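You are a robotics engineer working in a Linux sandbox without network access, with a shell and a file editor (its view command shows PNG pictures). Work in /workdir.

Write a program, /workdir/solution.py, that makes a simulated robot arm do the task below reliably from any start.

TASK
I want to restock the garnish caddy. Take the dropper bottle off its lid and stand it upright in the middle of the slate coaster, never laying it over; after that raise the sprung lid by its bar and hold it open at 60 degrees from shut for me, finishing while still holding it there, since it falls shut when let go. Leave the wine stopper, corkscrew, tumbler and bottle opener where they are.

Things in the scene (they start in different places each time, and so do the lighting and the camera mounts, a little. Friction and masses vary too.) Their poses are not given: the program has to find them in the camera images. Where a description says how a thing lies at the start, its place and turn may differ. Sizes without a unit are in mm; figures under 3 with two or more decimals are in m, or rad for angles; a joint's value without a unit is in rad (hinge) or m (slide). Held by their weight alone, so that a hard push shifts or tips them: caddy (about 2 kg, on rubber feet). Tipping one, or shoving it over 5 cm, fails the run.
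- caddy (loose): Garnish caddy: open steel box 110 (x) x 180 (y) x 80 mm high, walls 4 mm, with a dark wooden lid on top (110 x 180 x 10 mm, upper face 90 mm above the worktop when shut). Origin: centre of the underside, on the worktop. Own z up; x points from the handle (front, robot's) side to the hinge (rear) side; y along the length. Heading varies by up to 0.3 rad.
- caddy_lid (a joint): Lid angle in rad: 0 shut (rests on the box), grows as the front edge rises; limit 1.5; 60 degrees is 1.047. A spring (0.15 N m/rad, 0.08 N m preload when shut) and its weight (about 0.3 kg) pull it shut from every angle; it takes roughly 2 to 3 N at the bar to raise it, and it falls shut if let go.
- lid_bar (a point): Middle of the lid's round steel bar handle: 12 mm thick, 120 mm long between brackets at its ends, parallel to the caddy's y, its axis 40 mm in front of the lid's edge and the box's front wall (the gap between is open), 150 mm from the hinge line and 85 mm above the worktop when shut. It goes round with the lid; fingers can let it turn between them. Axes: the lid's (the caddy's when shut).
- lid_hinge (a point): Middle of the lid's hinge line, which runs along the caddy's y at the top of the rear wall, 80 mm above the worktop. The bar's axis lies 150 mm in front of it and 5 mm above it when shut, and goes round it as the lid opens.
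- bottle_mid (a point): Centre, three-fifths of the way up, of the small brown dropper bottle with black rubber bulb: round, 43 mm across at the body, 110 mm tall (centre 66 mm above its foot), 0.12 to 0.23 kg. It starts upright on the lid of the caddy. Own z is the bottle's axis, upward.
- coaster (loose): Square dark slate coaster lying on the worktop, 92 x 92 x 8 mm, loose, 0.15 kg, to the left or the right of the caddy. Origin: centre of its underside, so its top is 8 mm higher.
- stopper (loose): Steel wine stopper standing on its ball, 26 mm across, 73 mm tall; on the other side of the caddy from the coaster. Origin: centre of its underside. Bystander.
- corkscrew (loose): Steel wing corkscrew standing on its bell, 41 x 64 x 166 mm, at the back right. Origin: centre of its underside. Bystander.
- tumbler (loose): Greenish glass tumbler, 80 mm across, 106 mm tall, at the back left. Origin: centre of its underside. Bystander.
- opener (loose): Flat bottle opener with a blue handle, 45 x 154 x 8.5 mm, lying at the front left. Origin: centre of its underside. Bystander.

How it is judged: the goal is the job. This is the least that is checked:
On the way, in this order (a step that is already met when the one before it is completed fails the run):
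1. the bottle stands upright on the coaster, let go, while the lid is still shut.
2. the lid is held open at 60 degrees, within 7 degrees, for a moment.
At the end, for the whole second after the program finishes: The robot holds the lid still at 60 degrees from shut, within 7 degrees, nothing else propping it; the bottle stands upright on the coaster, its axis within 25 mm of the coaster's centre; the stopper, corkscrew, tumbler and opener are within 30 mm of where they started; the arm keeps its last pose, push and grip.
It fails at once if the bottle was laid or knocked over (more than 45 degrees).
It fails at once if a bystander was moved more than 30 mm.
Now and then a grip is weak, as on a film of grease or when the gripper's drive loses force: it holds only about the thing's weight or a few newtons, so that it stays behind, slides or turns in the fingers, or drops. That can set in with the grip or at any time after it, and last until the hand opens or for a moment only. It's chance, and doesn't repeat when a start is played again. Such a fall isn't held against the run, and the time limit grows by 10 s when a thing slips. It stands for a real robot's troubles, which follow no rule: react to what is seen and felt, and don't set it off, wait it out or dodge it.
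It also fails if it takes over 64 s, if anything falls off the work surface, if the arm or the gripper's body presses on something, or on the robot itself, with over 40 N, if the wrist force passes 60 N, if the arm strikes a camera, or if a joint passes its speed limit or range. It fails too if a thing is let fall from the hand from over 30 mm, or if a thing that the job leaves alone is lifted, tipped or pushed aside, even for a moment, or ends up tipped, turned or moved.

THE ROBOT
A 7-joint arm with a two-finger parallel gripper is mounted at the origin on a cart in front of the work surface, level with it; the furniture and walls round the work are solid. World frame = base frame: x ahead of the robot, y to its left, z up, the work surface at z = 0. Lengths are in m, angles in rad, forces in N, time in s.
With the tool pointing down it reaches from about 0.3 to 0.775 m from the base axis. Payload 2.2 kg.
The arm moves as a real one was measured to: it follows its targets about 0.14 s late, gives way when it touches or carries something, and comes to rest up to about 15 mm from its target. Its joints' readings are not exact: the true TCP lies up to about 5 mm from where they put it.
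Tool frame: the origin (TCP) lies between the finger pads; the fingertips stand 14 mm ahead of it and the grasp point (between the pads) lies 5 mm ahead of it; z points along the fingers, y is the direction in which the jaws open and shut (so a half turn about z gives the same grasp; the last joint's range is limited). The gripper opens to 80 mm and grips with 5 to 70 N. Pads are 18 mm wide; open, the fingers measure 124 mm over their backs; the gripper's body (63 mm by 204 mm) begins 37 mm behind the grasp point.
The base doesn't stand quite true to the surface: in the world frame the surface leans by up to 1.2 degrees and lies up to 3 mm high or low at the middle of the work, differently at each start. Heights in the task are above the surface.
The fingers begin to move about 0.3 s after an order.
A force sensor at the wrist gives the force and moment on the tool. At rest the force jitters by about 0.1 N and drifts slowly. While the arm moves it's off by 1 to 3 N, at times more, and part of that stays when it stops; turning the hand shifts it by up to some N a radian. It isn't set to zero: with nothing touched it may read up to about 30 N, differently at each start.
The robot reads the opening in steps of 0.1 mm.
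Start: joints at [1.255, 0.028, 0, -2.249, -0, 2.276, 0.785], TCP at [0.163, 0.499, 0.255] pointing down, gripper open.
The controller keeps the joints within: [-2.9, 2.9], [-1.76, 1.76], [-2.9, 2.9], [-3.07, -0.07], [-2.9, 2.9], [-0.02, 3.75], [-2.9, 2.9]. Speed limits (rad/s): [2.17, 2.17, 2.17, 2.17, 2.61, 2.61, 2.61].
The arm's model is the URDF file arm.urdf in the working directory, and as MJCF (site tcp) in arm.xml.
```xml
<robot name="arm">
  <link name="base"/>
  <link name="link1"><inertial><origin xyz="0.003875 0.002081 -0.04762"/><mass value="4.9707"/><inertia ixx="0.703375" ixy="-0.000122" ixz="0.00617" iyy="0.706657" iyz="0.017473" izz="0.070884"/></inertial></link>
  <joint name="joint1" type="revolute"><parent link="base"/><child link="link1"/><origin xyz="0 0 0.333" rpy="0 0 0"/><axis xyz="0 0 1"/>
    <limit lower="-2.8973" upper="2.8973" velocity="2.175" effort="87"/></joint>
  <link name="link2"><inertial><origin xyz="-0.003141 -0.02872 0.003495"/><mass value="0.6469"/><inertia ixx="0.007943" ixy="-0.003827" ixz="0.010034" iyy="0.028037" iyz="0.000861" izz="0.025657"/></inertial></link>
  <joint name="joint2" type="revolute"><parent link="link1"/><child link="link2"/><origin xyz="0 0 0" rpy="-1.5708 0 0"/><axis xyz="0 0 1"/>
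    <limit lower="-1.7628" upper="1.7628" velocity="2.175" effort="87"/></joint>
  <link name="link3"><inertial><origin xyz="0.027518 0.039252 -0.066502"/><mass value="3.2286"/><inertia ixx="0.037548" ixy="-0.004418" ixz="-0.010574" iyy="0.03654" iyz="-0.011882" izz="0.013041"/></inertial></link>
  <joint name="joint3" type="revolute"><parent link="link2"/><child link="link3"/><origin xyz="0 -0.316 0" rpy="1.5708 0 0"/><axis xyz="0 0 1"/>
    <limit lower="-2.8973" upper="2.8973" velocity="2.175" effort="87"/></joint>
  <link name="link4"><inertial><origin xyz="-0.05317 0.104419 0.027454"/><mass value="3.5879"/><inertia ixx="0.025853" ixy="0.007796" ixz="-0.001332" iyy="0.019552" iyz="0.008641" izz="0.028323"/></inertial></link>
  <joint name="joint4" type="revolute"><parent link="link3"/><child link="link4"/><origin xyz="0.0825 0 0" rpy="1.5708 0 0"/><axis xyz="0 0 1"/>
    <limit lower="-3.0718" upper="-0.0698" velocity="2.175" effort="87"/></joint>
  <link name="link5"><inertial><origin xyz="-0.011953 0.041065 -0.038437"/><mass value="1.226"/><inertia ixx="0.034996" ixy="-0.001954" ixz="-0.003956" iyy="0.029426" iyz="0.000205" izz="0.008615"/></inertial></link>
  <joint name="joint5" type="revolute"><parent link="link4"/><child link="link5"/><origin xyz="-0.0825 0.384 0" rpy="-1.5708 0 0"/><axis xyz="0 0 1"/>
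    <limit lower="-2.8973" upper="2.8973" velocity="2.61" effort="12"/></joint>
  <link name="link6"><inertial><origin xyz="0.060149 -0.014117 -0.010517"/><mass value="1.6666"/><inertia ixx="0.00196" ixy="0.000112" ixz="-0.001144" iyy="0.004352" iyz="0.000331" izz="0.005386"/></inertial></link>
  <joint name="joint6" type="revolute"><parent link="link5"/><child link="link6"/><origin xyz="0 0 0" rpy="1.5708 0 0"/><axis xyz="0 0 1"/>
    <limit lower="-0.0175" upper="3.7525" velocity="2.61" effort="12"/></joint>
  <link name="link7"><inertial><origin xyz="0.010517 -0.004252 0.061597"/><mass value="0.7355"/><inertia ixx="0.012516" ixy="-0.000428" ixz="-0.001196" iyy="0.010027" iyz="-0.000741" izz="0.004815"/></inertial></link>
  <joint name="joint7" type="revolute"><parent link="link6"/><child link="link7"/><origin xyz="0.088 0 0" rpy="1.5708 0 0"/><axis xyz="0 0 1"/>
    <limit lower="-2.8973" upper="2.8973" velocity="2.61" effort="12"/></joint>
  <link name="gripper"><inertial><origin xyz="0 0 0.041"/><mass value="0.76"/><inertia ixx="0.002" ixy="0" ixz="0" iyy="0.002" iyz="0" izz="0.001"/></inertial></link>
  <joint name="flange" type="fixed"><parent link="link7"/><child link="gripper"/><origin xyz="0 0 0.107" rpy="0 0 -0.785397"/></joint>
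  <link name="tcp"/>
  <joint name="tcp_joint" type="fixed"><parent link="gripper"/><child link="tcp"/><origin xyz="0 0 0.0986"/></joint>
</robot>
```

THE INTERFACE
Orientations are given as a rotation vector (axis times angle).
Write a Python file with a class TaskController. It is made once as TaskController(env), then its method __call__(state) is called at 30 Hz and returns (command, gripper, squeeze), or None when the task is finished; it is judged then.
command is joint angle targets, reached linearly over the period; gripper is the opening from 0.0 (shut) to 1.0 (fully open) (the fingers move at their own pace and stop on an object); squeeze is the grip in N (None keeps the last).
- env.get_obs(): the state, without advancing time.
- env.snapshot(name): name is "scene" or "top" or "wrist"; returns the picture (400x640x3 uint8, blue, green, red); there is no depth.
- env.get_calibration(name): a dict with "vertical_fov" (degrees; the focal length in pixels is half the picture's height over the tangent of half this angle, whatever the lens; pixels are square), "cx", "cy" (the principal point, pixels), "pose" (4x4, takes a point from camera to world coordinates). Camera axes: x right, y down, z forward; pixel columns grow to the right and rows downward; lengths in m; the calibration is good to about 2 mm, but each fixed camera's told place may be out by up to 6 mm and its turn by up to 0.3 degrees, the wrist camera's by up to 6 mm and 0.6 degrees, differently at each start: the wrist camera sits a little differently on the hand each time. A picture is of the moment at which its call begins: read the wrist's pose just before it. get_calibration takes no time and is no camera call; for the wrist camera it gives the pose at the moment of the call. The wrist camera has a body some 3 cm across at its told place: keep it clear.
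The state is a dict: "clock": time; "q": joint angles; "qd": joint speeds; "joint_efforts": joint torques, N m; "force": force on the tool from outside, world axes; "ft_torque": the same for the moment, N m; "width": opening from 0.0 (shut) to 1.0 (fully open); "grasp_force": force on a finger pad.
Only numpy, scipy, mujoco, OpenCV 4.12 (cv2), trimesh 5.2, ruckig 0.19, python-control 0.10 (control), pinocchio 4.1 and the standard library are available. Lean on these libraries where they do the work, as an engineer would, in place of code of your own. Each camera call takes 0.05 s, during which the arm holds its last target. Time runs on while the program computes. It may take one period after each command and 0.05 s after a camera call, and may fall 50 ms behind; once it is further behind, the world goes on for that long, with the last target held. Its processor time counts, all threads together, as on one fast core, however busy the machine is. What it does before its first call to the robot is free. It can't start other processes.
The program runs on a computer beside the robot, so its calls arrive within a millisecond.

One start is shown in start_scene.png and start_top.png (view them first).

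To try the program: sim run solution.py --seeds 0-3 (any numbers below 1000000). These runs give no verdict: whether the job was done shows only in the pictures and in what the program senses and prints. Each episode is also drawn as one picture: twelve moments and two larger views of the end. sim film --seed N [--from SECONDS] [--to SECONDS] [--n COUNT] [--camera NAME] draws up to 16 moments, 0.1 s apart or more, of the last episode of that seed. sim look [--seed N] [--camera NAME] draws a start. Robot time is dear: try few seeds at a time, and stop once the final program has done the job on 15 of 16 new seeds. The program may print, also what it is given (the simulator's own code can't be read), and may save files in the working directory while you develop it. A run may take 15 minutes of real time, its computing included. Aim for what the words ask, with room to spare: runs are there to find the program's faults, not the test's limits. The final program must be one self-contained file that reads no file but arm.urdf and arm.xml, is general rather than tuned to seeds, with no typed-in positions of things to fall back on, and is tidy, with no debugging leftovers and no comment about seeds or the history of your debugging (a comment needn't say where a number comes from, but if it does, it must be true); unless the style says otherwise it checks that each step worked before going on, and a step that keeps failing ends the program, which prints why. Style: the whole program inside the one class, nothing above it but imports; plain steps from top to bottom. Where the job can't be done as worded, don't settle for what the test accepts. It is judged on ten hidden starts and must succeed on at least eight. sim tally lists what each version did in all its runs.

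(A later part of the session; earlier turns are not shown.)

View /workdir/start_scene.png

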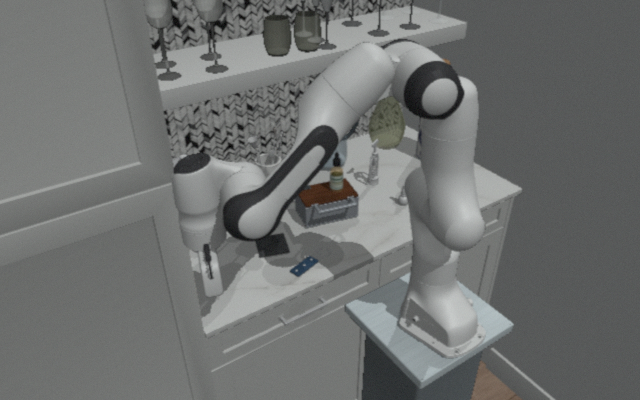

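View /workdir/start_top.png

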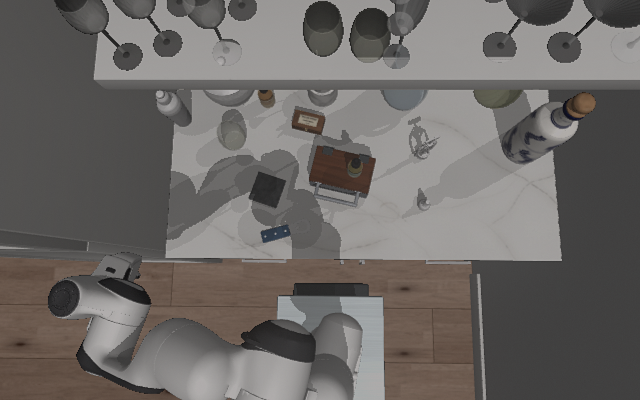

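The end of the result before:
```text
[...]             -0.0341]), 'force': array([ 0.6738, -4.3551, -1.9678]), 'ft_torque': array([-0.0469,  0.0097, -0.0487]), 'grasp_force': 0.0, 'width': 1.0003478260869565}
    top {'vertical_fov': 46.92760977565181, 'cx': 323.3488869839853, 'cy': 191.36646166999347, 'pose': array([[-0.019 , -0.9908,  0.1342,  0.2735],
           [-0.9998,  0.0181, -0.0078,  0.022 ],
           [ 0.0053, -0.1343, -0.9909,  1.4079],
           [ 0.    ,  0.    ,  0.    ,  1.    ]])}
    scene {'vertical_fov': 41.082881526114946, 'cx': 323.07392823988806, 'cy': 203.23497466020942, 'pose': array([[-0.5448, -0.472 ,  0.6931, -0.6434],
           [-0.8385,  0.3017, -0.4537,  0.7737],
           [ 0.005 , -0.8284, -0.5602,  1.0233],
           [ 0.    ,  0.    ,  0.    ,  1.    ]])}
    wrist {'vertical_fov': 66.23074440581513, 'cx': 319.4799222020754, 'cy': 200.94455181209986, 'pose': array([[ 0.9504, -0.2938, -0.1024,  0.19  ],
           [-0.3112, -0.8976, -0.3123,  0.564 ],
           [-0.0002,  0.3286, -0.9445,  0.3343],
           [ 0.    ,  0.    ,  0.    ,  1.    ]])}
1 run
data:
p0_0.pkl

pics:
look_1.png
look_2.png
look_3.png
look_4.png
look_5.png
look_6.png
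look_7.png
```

```bash
cd /workdir; cat > dev/geo.py <<'E'
import numpy as np, cv2, pickle
np.set_printoptions(precision=4,suppress=True)
def ray(c,u,v):
    f=200/np.tan(np.radians(c['vertical_fov'])/2)
    d=c['pose'][:3,:3]@np.array([(u-c['cx'])/f,(v-c['cy'])/f,1]); return c['pose'][:3,3],d/np.linalg.norm(d)
def onz(c,u,v,z):
    o,d=ray(c,u,v); return o+d*(z-o[2])/d[2]
def proj(c,P):
    f=200/np.tan(np.radians(c['vertical_fov'])/2)
    p=(np.atleast_2d(P)-c['pose'][:3,3])@c['pose'][:3,:3]
    return p[:,:2]/p[:,2:]*f+[c['cx'],c['cy']]
def tri(rs):
    A=sum(np.eye(3)-np.outer(d,d) for o,d in rs); b=sum((np.eye(3)-np.outer(d,d))@o for o,d in rs); return np.linalg.solve(A,b)
E
python3 -c "
import pickle,cv2,numpy as np
d=pickle.load(open('data/p0_0.pkl','rb'))
cv2.imwrite('m.png',np.vstack([cv2.resize(d[n][0],None,fx=2,fy=2,interpolation=cv2.INTER_CUBIC) for n in ('top','scene')]))"
```

View /workdir/m.png

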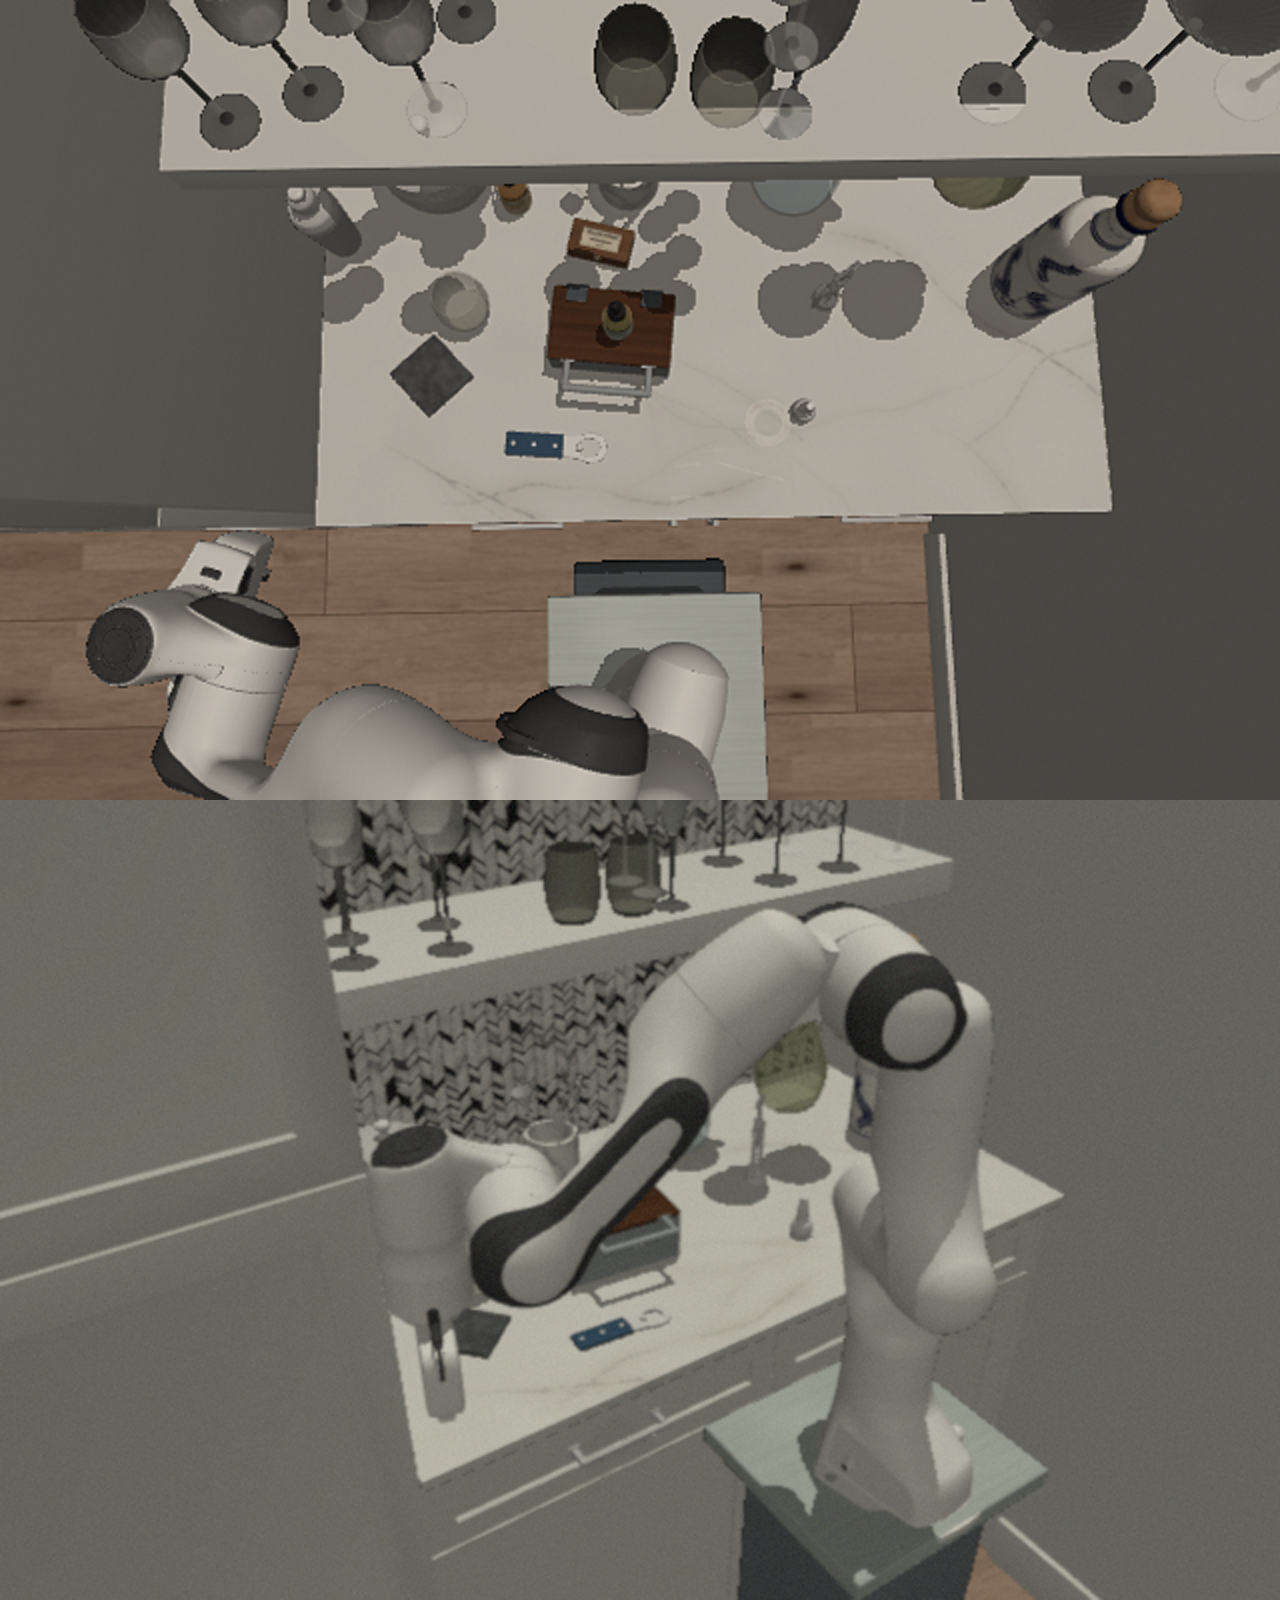

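```bash
cd /workdir; cat > dev/t1.py <<'E'
from geo import *
d=pickle.load(open('../data/p0_0.pkl','rb')); T=d['top'][1];S=d['scene'][1];W=d['wrist'][1]
h=lambda u,v:(u/2-.25,v/2-.25)
for n,p in dict(fl=(316,525),fr=(1111,510),bl=(326,230),coaster=(431,376),tumb=(462,310),cork=(826,298),stop=(802,412),box=(600,245),bigb=(1015,290),spray=(345,240)).items(): print(n,onz(T,*h(*p),0))
print('glass foot',tri([ray(T,*h(230,120)),ray(S,*h(354,162))]))
print('glass foot',tri([ray(T,*h(436,108)),ray(S,*h(450,148))]))
z=tri([ray(T,*h(436,108)),ray(S,*h(450,148))])[2]
print('shelf',onz(T,*h(160,170),z),onz(T,*h(700,161),z),onz(S,*h(951,60),z))
for p in [(555,287),(675,293),(670,368),(549,359)]: print(onz(T,*h(*p),.09))
import mujoco
m=mujoco.MjModel.from_xml_path('../arm.xml');dd=mujoco.MjData(m);dd.qpos[:]=d['st']['q'];mujoco.mj_kinematics(m,dd)
X=np.eye(4);X[:3,:3]=dd.site_xmat[0].reshape(3,3);X[:3,3]=dd.site_xpos[0];print(X);print(np.linalg.inv(X)@W['pose'])
E
cd dev; python3 t1.py
```

```text
fl [0.2577 0.5143 0.    ]
fr [ 0.2572 -0.6891  0.    ]
bl [0.7168 0.5119 0.    ]
coaster [0.4815 0.344  0.    ]
tumb [0.5845 0.2971 0.    ]
cork [ 0.5935 -0.271   0.    ]
stop [ 0.4152 -0.226   0.    ]
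box [0.685 0.081 0.   ]
bigb [ 0.601 -0.568  0.   ]
spray [0.7001 0.4817 0.    ]
glass foot [0.6449 0.3983 0.5375]
glass foot [0.6893 0.2281 0.4953]
shelf [0.6276 0.5117 0.4953] [ 0.6278 -0.0441  0.4953] [ 0.6172 -0.6686  0.4953]
[0.5965 0.1438 0.09  ]
[ 0.5844 -0.0315  0.09  ]
[ 0.4736 -0.0217  0.09  ]
[0.49   0.1531 0.09  ]
[[ 0.3115  0.9502 -0.      0.1636]
 [ 0.9502 -0.3115 -0.0001  0.499 ]
 [-0.0001  0.     -1.      0.2548]
 [ 0.      0.      0.      1.    ]]
[[ 0.0004 -0.9445 -0.3285  0.07  ]
 [ 1.      0.0004 -0.0001  0.0049]
 [ 0.0002 -0.3285  0.9445 -0.0796]
 [ 0.      0.      0.      1.    ]]
```

```bash
cd /workdir; cat > dev/probe1.py <<'E'
import numpy as np, cv2, pickle, os, mujoco
from scipy.spatial.transform import Rotation as Rot
class TaskController:
    def __init__(s, env):
        s.env=env; s.m=mujoco.MjModel.from_xml_path('arm.xml'); s.d=mujoco.MjData(s.m)
        s.g=s.run(); s.log=[]; s.pics=[]; s.grip=1.0
    def __call__(s, st):
        s.st=st
        try: q=next(s.g)
        except StopIteration:
            pickle.dump((s.log,s.pics),open('data/p1_%d.pkl'%len(os.listdir('data')),'wb')); return None
        s.log.append((st,q.copy()))
        return q,s.grip,20
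    def fk(s,q):
        s.d.qpos[:]=q; mujoco.mj_kinematics(s.m,s.d); return s.d.site_xpos[0].copy(), s.d.site_xmat[0].reshape(3,3).copy()
    def ik(s,p,R,q):
        q=q.copy(); J=np.zeros((6,7))
        for i in range(8):
            p0,R0=s.fk(q); mujoco.mj_comPos(s.m,s.d); mujoco.mj_jacSite(s.m,s.d,J[:3],J[3:],0)
            e=np.r_[p-p0,Rot.from_matrix(R@R0.T).as_rotvec()]
            Ji=J.T@np.linalg.inv(J@J.T+1e-5*np.eye(6)); n=np.zeros(7); n[2]=-0.02*q[2]
            q+=Ji@e+(n-Ji@J@n)
        return q
    def ori(s,yaw,tilt=0,spin=0): return Rot.from_euler('ZYXZ'[:3],[yaw,-tilt,np.pi]).as_matrix()@Rot.from_euler('z',spin).as_matrix()
    def move(s,p,R,T,w=0.7):
        p0,R0=s.fk(s.q); rv=Rot.from_matrix(R@R0.T).as_rotvec(); n=int(T*30)
        for i in range(1,n+1):
            u=i/n; u=u**3*(10-15*u+6*u*u)
            s.q=s.ik(p0+u*(np.array(p)-p0),Rot.from_rotvec(rv*u).as_matrix()@R0,s.q); yield s.q
        for i in range(int(w*30)): yield s.q
        print(np.round(s.fk(s.st['q'])[0]-p,4),np.round(s.st['q']-s.q,4),np.round(s.q,2),np.round(s.st['force'],1))
    def snap(s,names=('wrist',)):
        for n in names:
            c=s.env.get_calibration(n); q=s.env.get_obs()['q']; s.pics.append((n,s.env.snapshot(n),c,q))
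    def run(s):
        s.q=s.st['q'].copy(); s.snap(('top','scene'))
        yield from s.move([.15,.38,.3],s.ori(1.2),1.0,0)
        yield from s.move([.36,.2,.33],s.ori(.3),1.3); s.snap(('wrist','scene','top'))
        yield from s.move([.42,.05,.32],s.ori(0,.2),1.0); s.snap(('wrist','scene'))
        yield from s.move([.5,.05,.26],s.ori(0,.1),1.0); s.snap(('wrist','scene'))
        yield from s.move([.43,.05,.2],s.ori(0,.75),1.5); s.snap(('wrist','scene'))
        yield from s.move([.47,.05,.17],s.ori(0,.75),1.0); s.snap(('wrist','scene'))
        yield from s.move([.42,.06,.24],s.ori(0,.2,1.57),2.0); s.snap(('wrist','scene'))
        s.grip=0
        for i in range(40): yield s.q
        s.snap()
E
sim run dev/probe1.py --seeds 1; ls data pics;python3 -c "
import pickle,cv2,numpy as np
l,p=pickle.load(open('data/p1_1.pkl','rb'))
w=[x[1] for x in p if x[0]=='wrist']+[p[7][1]]
cv2.imwrite('m.png',np.vstack([np.hstack(w[i:i+2]) for i in range(0,8,2)]))"
```

View /workdir/m.png

```text
seed 1: ran (16.43 s)
  peaks (forces smoothed over 0.04 s; joint_speed as a share of its limit): {'wrist_N': 4.34, 'joint_speed': 1.02}
  printed:
    [ 0.0028  0.0142 -0.0021] [ 0.0178  0.0525 -0.0139  0.0438  0.0048  0.0015  0.0013] [ 1.21 -0.38 -0.01 -2.56 -0.    2.18  0.78] [-0.1 -5.2 -1.5]
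    [-0.0036 -0.0016 -0.0032] [ 0.0217 -0.0158 -0.0214 -0.0235 -0.0079  0.0179 -0.0124] [ 0.59 -0.41 -0.08 -2.5  -0.04  2.09  1.02] [-0.  -4.3 -1.8]
    [ 0.0062  0.0032 -0.0048] [ 0.0231  0.0383 -0.0181  0.0268 -0.0007 -0.01    0.0083] [ 0.2  -0.46 -0.08 -2.63 -0.09  2.37  0.97] [-0.  -4.4 -2. ]
    [-0.0032  0.0005 -0.004 ] [ 0.0256 -0.0002 -0.021  -0.0105 -0.0234  0.0053  0.0275] [ 0.12 -0.08 -0.02 -2.4  -0.02  2.41  0.9 ] [-0.1 -4.2 -2. ]
    [-0.0002 -0.0002  0.0017] [-0.0168 -0.0204  0.0088 -0.0022 -0.0247 -0.0245  0.0278] [-0.44 -0.03  0.68 -2.96  0.29  3.7   0.73] [-0.2 -4.3 -2.2]
    [-0.0045 -0.0022 -0.0019] [-0.0134 -0.0129  0.015  -0.0091  0.0162 -0.0233 -0.0049] [ 0.15  0.18  0.06 -2.83  0.25  3.76  0.72] [-0.2 -4.2 -2.2]
    [ 0.0234 -0.032   0.0005] [ 0.0136 -0.0137 -0.0059 -0.0215 -0.2117 -0.0942  0.0082] [ 0.17  0.12 -0.   -2.13  3.09  3.83 -0.58] [-0.1 -3.5 -2. ]
seed 1 drawn, picture: /workdir/pics/film_2_1.png
1 run
data:
p0_0.pkl
p1_1.pkl

pics:
film_2_1.png
look_1.png
look_2.png
look_3.png
look_4.png
look_5.png
look_6.png
look_7.png
```

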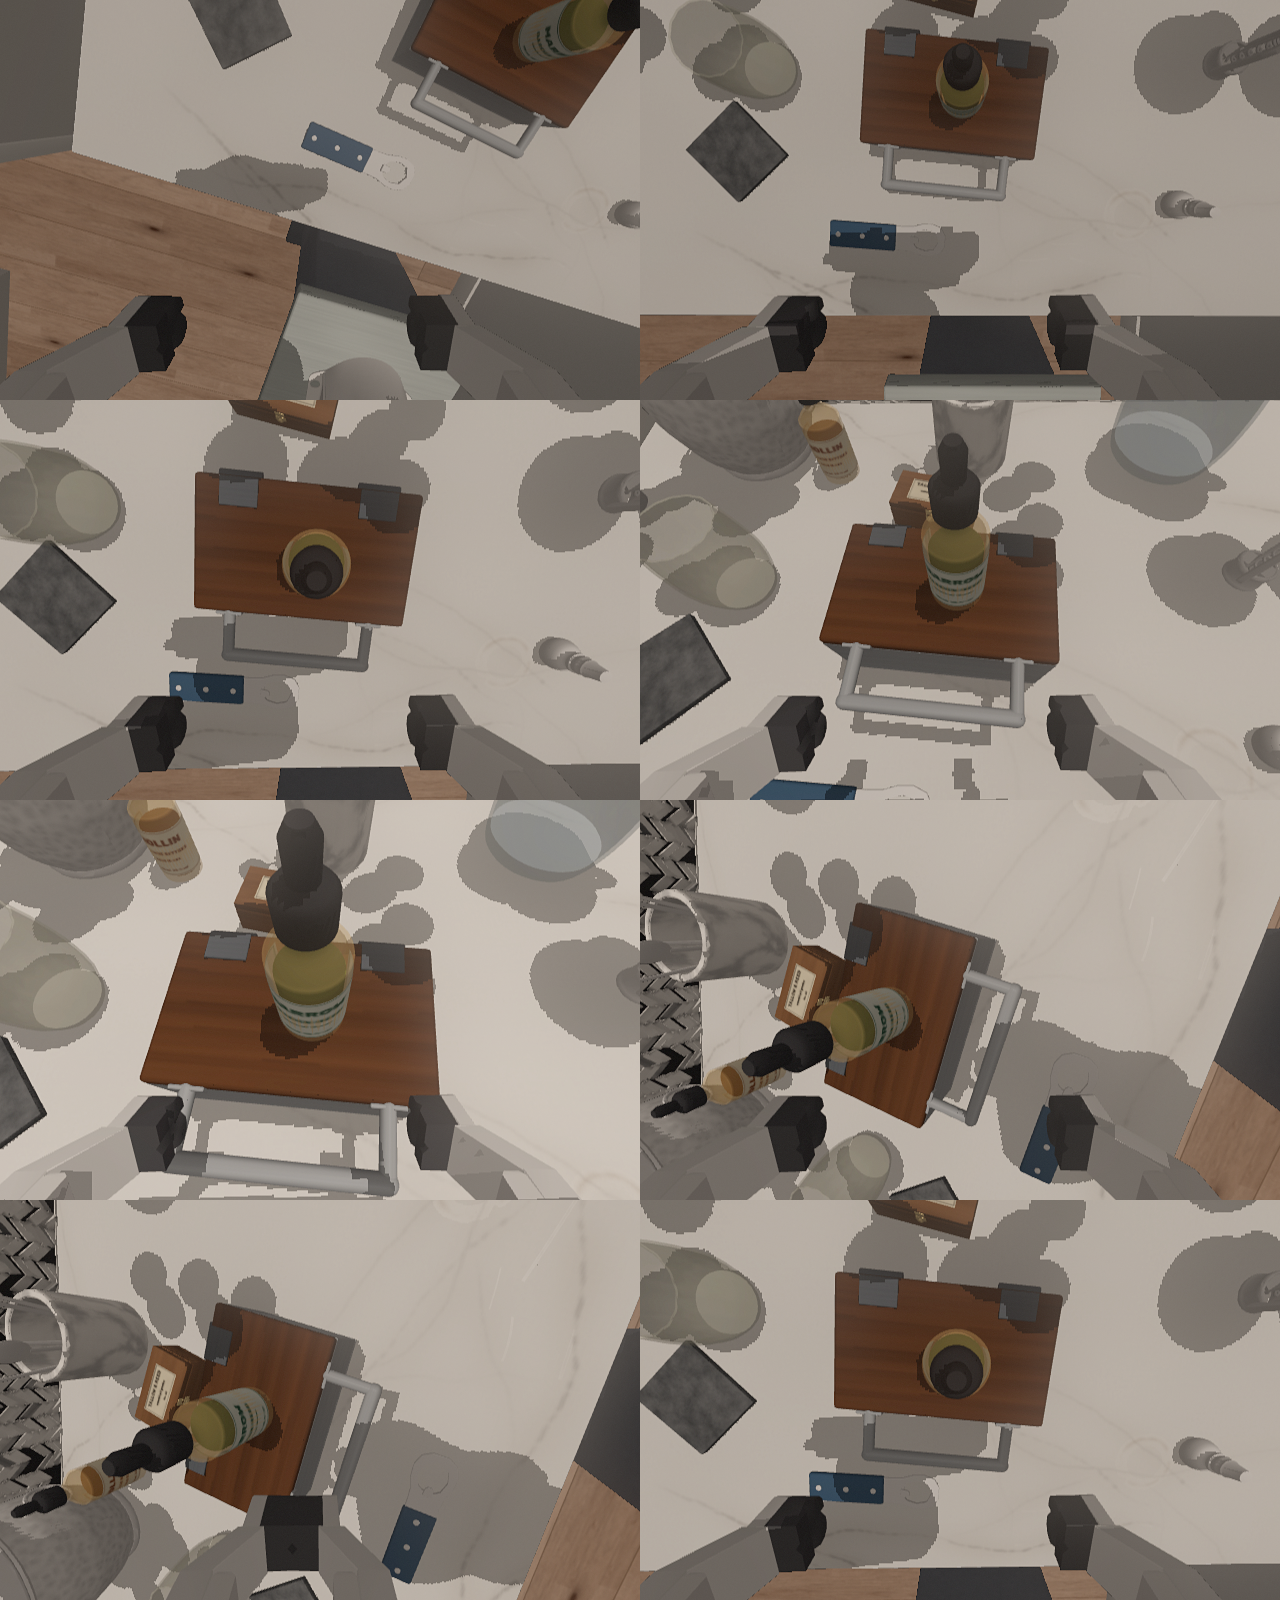

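```bash
cd /workdir/dev; cat > t2.py <<'E'
from geo import *
l,p=pickle.load(open('../data/p1_1.pkl','rb'))
w=[x for x in p if x[0]=='wrist']
C=[x[2] for x in w]
cor={1:[(866-640,29),(1049-640,47),(1034-640,159),(860-640,141)],2:[(195,72),(422,94),(403,226),(194,207)],3:[(854-640,124),(1055-640,139),(1059-640,263),(820-640,240)],4:[(187,132),(431,150),(439,303),(140,280)]}
for k in range(4): print(tri([ray(C[i],*cor[i][k]) for i in cor]),[onz(C[i],*cor[i][k],.09)[:2] for i in cor])
top=tri([ray(C[2],316,180),ray(C[3],953-640,40),ray(C[4],300,20),ray(C[1],963-640,52),ray(C[6],33,305)]);print(top)
# rectify onto the vertical plane through the axis
out=[]
for i in (3,4,6):
    o=C[i]['pose'][:3,3]; d=top-o; d[2]=0; d/=np.linalg.norm(d); s=np.array([d[1],-d[0],0])
    a,z=np.meshgrid(np.arange(-40,40,.15),np.arange(130,-20,-.15))
    P=np.r_[top[:2],.09]+a[...,None]*s/1e3+z[...,None]*np.array([0,0,1e-3])
    uv=proj(C[i],P.reshape(-1,3)).reshape(a.shape+(2,)).astype('f4')
    im=cv2.remap(w[i][1],uv[...,0],uv[...,1],cv2.INTER_CUBIC); im=cv2.convertScaleAbs(im,alpha=1.6)
    for zz in range(0,121,10): cv2.putText(im,str(zz),(0,int((130-zz)/.15)),0,.5,(0,255,255)); cv2.line(im,(0,int((130-zz)/.15)),(530,int((130-zz)/.15)),(0,255,255))
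    out.append(im)
cv2.imwrite('../m.png',np.hstack(out))
s=[x[1] for x in p if x[0]=='scene']
cv2.imwrite('../m2.png',np.vstack([np.hstack(s[i:i+2]) for i in (1,3,5)]))
try:
    import matplotlib; print('mpl')
except Exception as e: print(e)
E
python3 t2.py
```

View /workdir/m.png

View /workdir/m2.png

```text
[0.6009 0.1404 0.0825] [array([0.598 , 0.1381]), array([0.5999, 0.1379]), array([0.5948, 0.1366]), array([0.5959, 0.1371])]
[ 0.584  -0.0396  0.0818] [array([ 0.5814, -0.0379]), array([ 0.583 , -0.0373]), array([ 0.5781, -0.0357]), array([ 0.579 , -0.0358])]
[ 0.4749 -0.0272  0.0883] [array([ 0.4742, -0.0273]), array([ 0.4746, -0.0287]), array([ 0.4731, -0.0253]), array([ 0.4775, -0.0252])]
[0.4925 0.1508 0.0854] [array([0.4926, 0.1494]), array([0.4934, 0.1496]), array([0.4908, 0.1477]), array([0.492 , 0.1484])]
[0.5347 0.047  0.2355]
mpl
```

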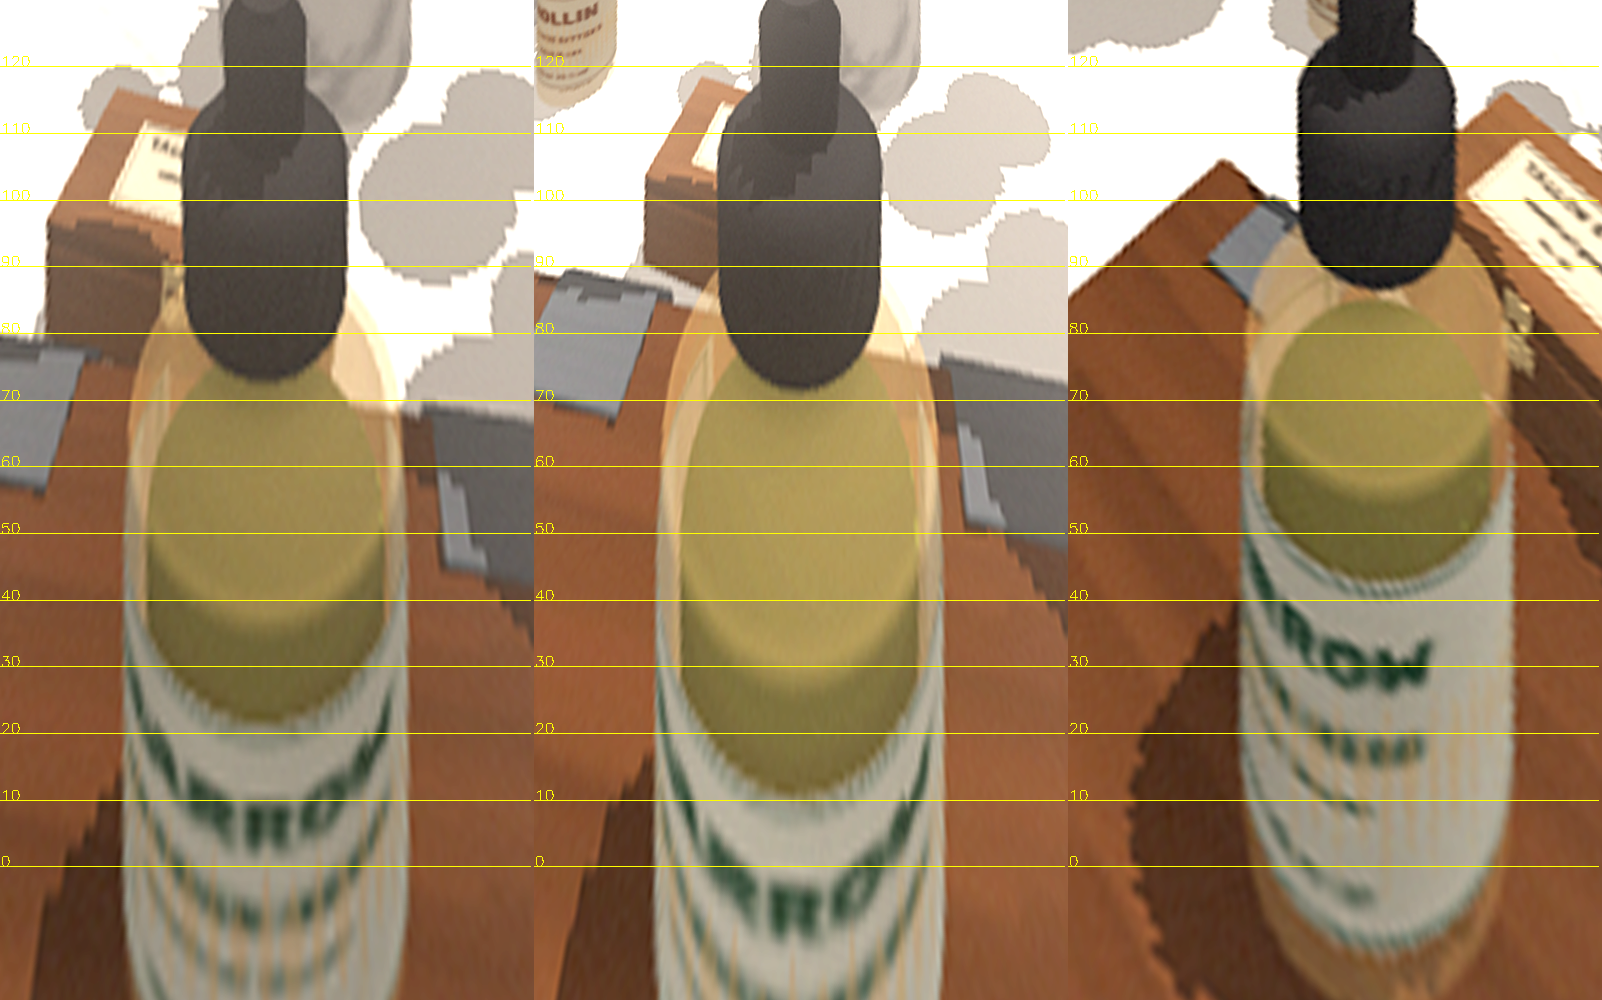

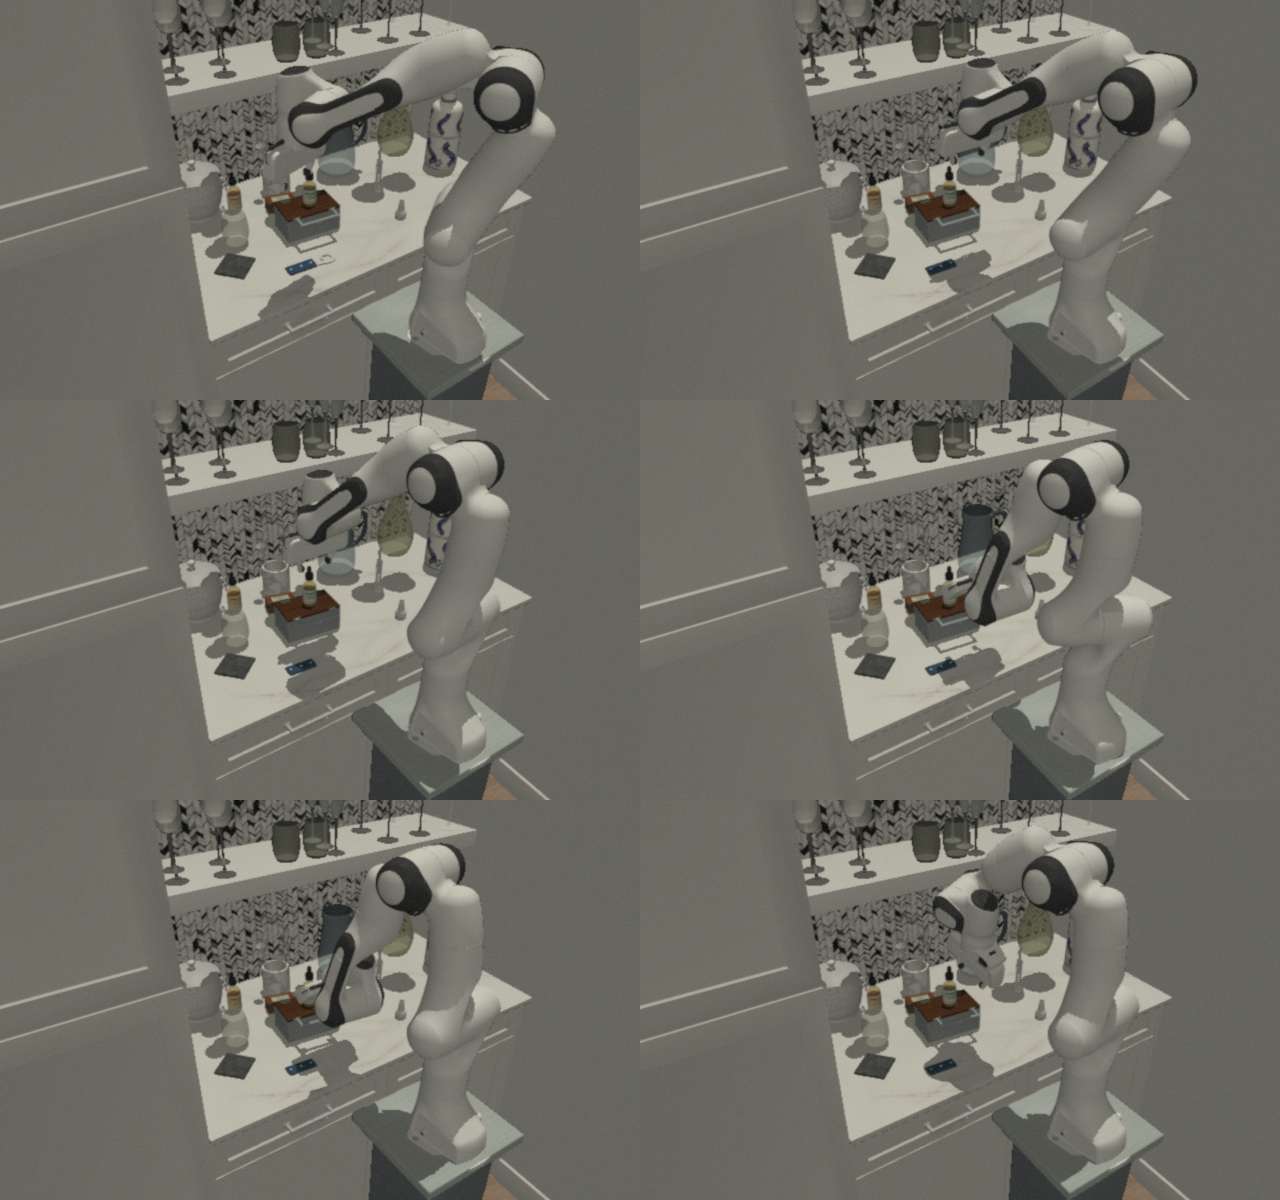

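```bash
cd /workdir/dev; cat > t3.py <<'E'
from geo import *
l,p=pickle.load(open('../data/p1_1.pkl','rb'))
w=[x for x in p if x[0]=='wrist']; s=[x for x in p if x[0]=='scene']; t=[x for x in p if x[0]=='top']
out=[]
for x in w[1:6]+[s[2],t[0],w[0]]:
    c=proj(x[2],[.535,.047,.16])[0]; D=np.linalg.norm(x[2]['pose'][:3,3]-[.535,.047,.16]); f=200/np.tan(np.radians(x[2]['vertical_fov'])/2)
    k=450/(0.2*f/D)
    M=np.array([[k,0,225-k*c[0]],[0,k,300-k*c[1]]]); im=cv2.convertScaleAbs(cv2.warpAffine(x[1],M,(450,600),flags=cv2.INTER_CUBIC),alpha=1.5)
    for z,r in [(0,21.5),(66,21.5),(88,12.5),(110,12.5),(140,6)]:
        a=np.linspace(0,6.283,40); P=np.c_[.535+r/1e3*np.cos(a),.047+r/1e3*np.sin(a),0*a+.087+z/1e3]
        uv=proj(x[2],P)@M[:,:2].T+M[:,2]; cv2.polylines(im,[uv.round().astype('i4')],True,(0,255,0))
    out.append(im)
cv2.imwrite('../m.png',np.vstack([np.hstack(out[:4]),np.hstack(out[4:])]))
import matplotlib; matplotlib.use('Agg'); import matplotlib.pyplot as plt
T=np.array([a['clock'] for a,_ in l]);Q=np.array([a['q'] for a,_ in l]);U=np.array([b for _,b in l]);F=np.array([a['force'] for a,_ in l]);W=[a['width'] for a,_ in l]
fig,ax=plt.subplots(9,1,figsize=(16,14))
for j in range(7): ax[j].plot(T,Q[:,j]-np.interp(T-.14,T+1/30,U[:,j]));ax[j].plot(T,np.gradient(U[:,j],T)*.04);ax[j].grid();ax[j].set_ylim(-.06,.06)
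ax[7].plot(T,F-F[0]);ax[8].plot(T,W);plt.tight_layout();plt.savefig('../m2.png')
E
python3 t3.py
```

View /workdir/m.png

View /workdir/m2.png

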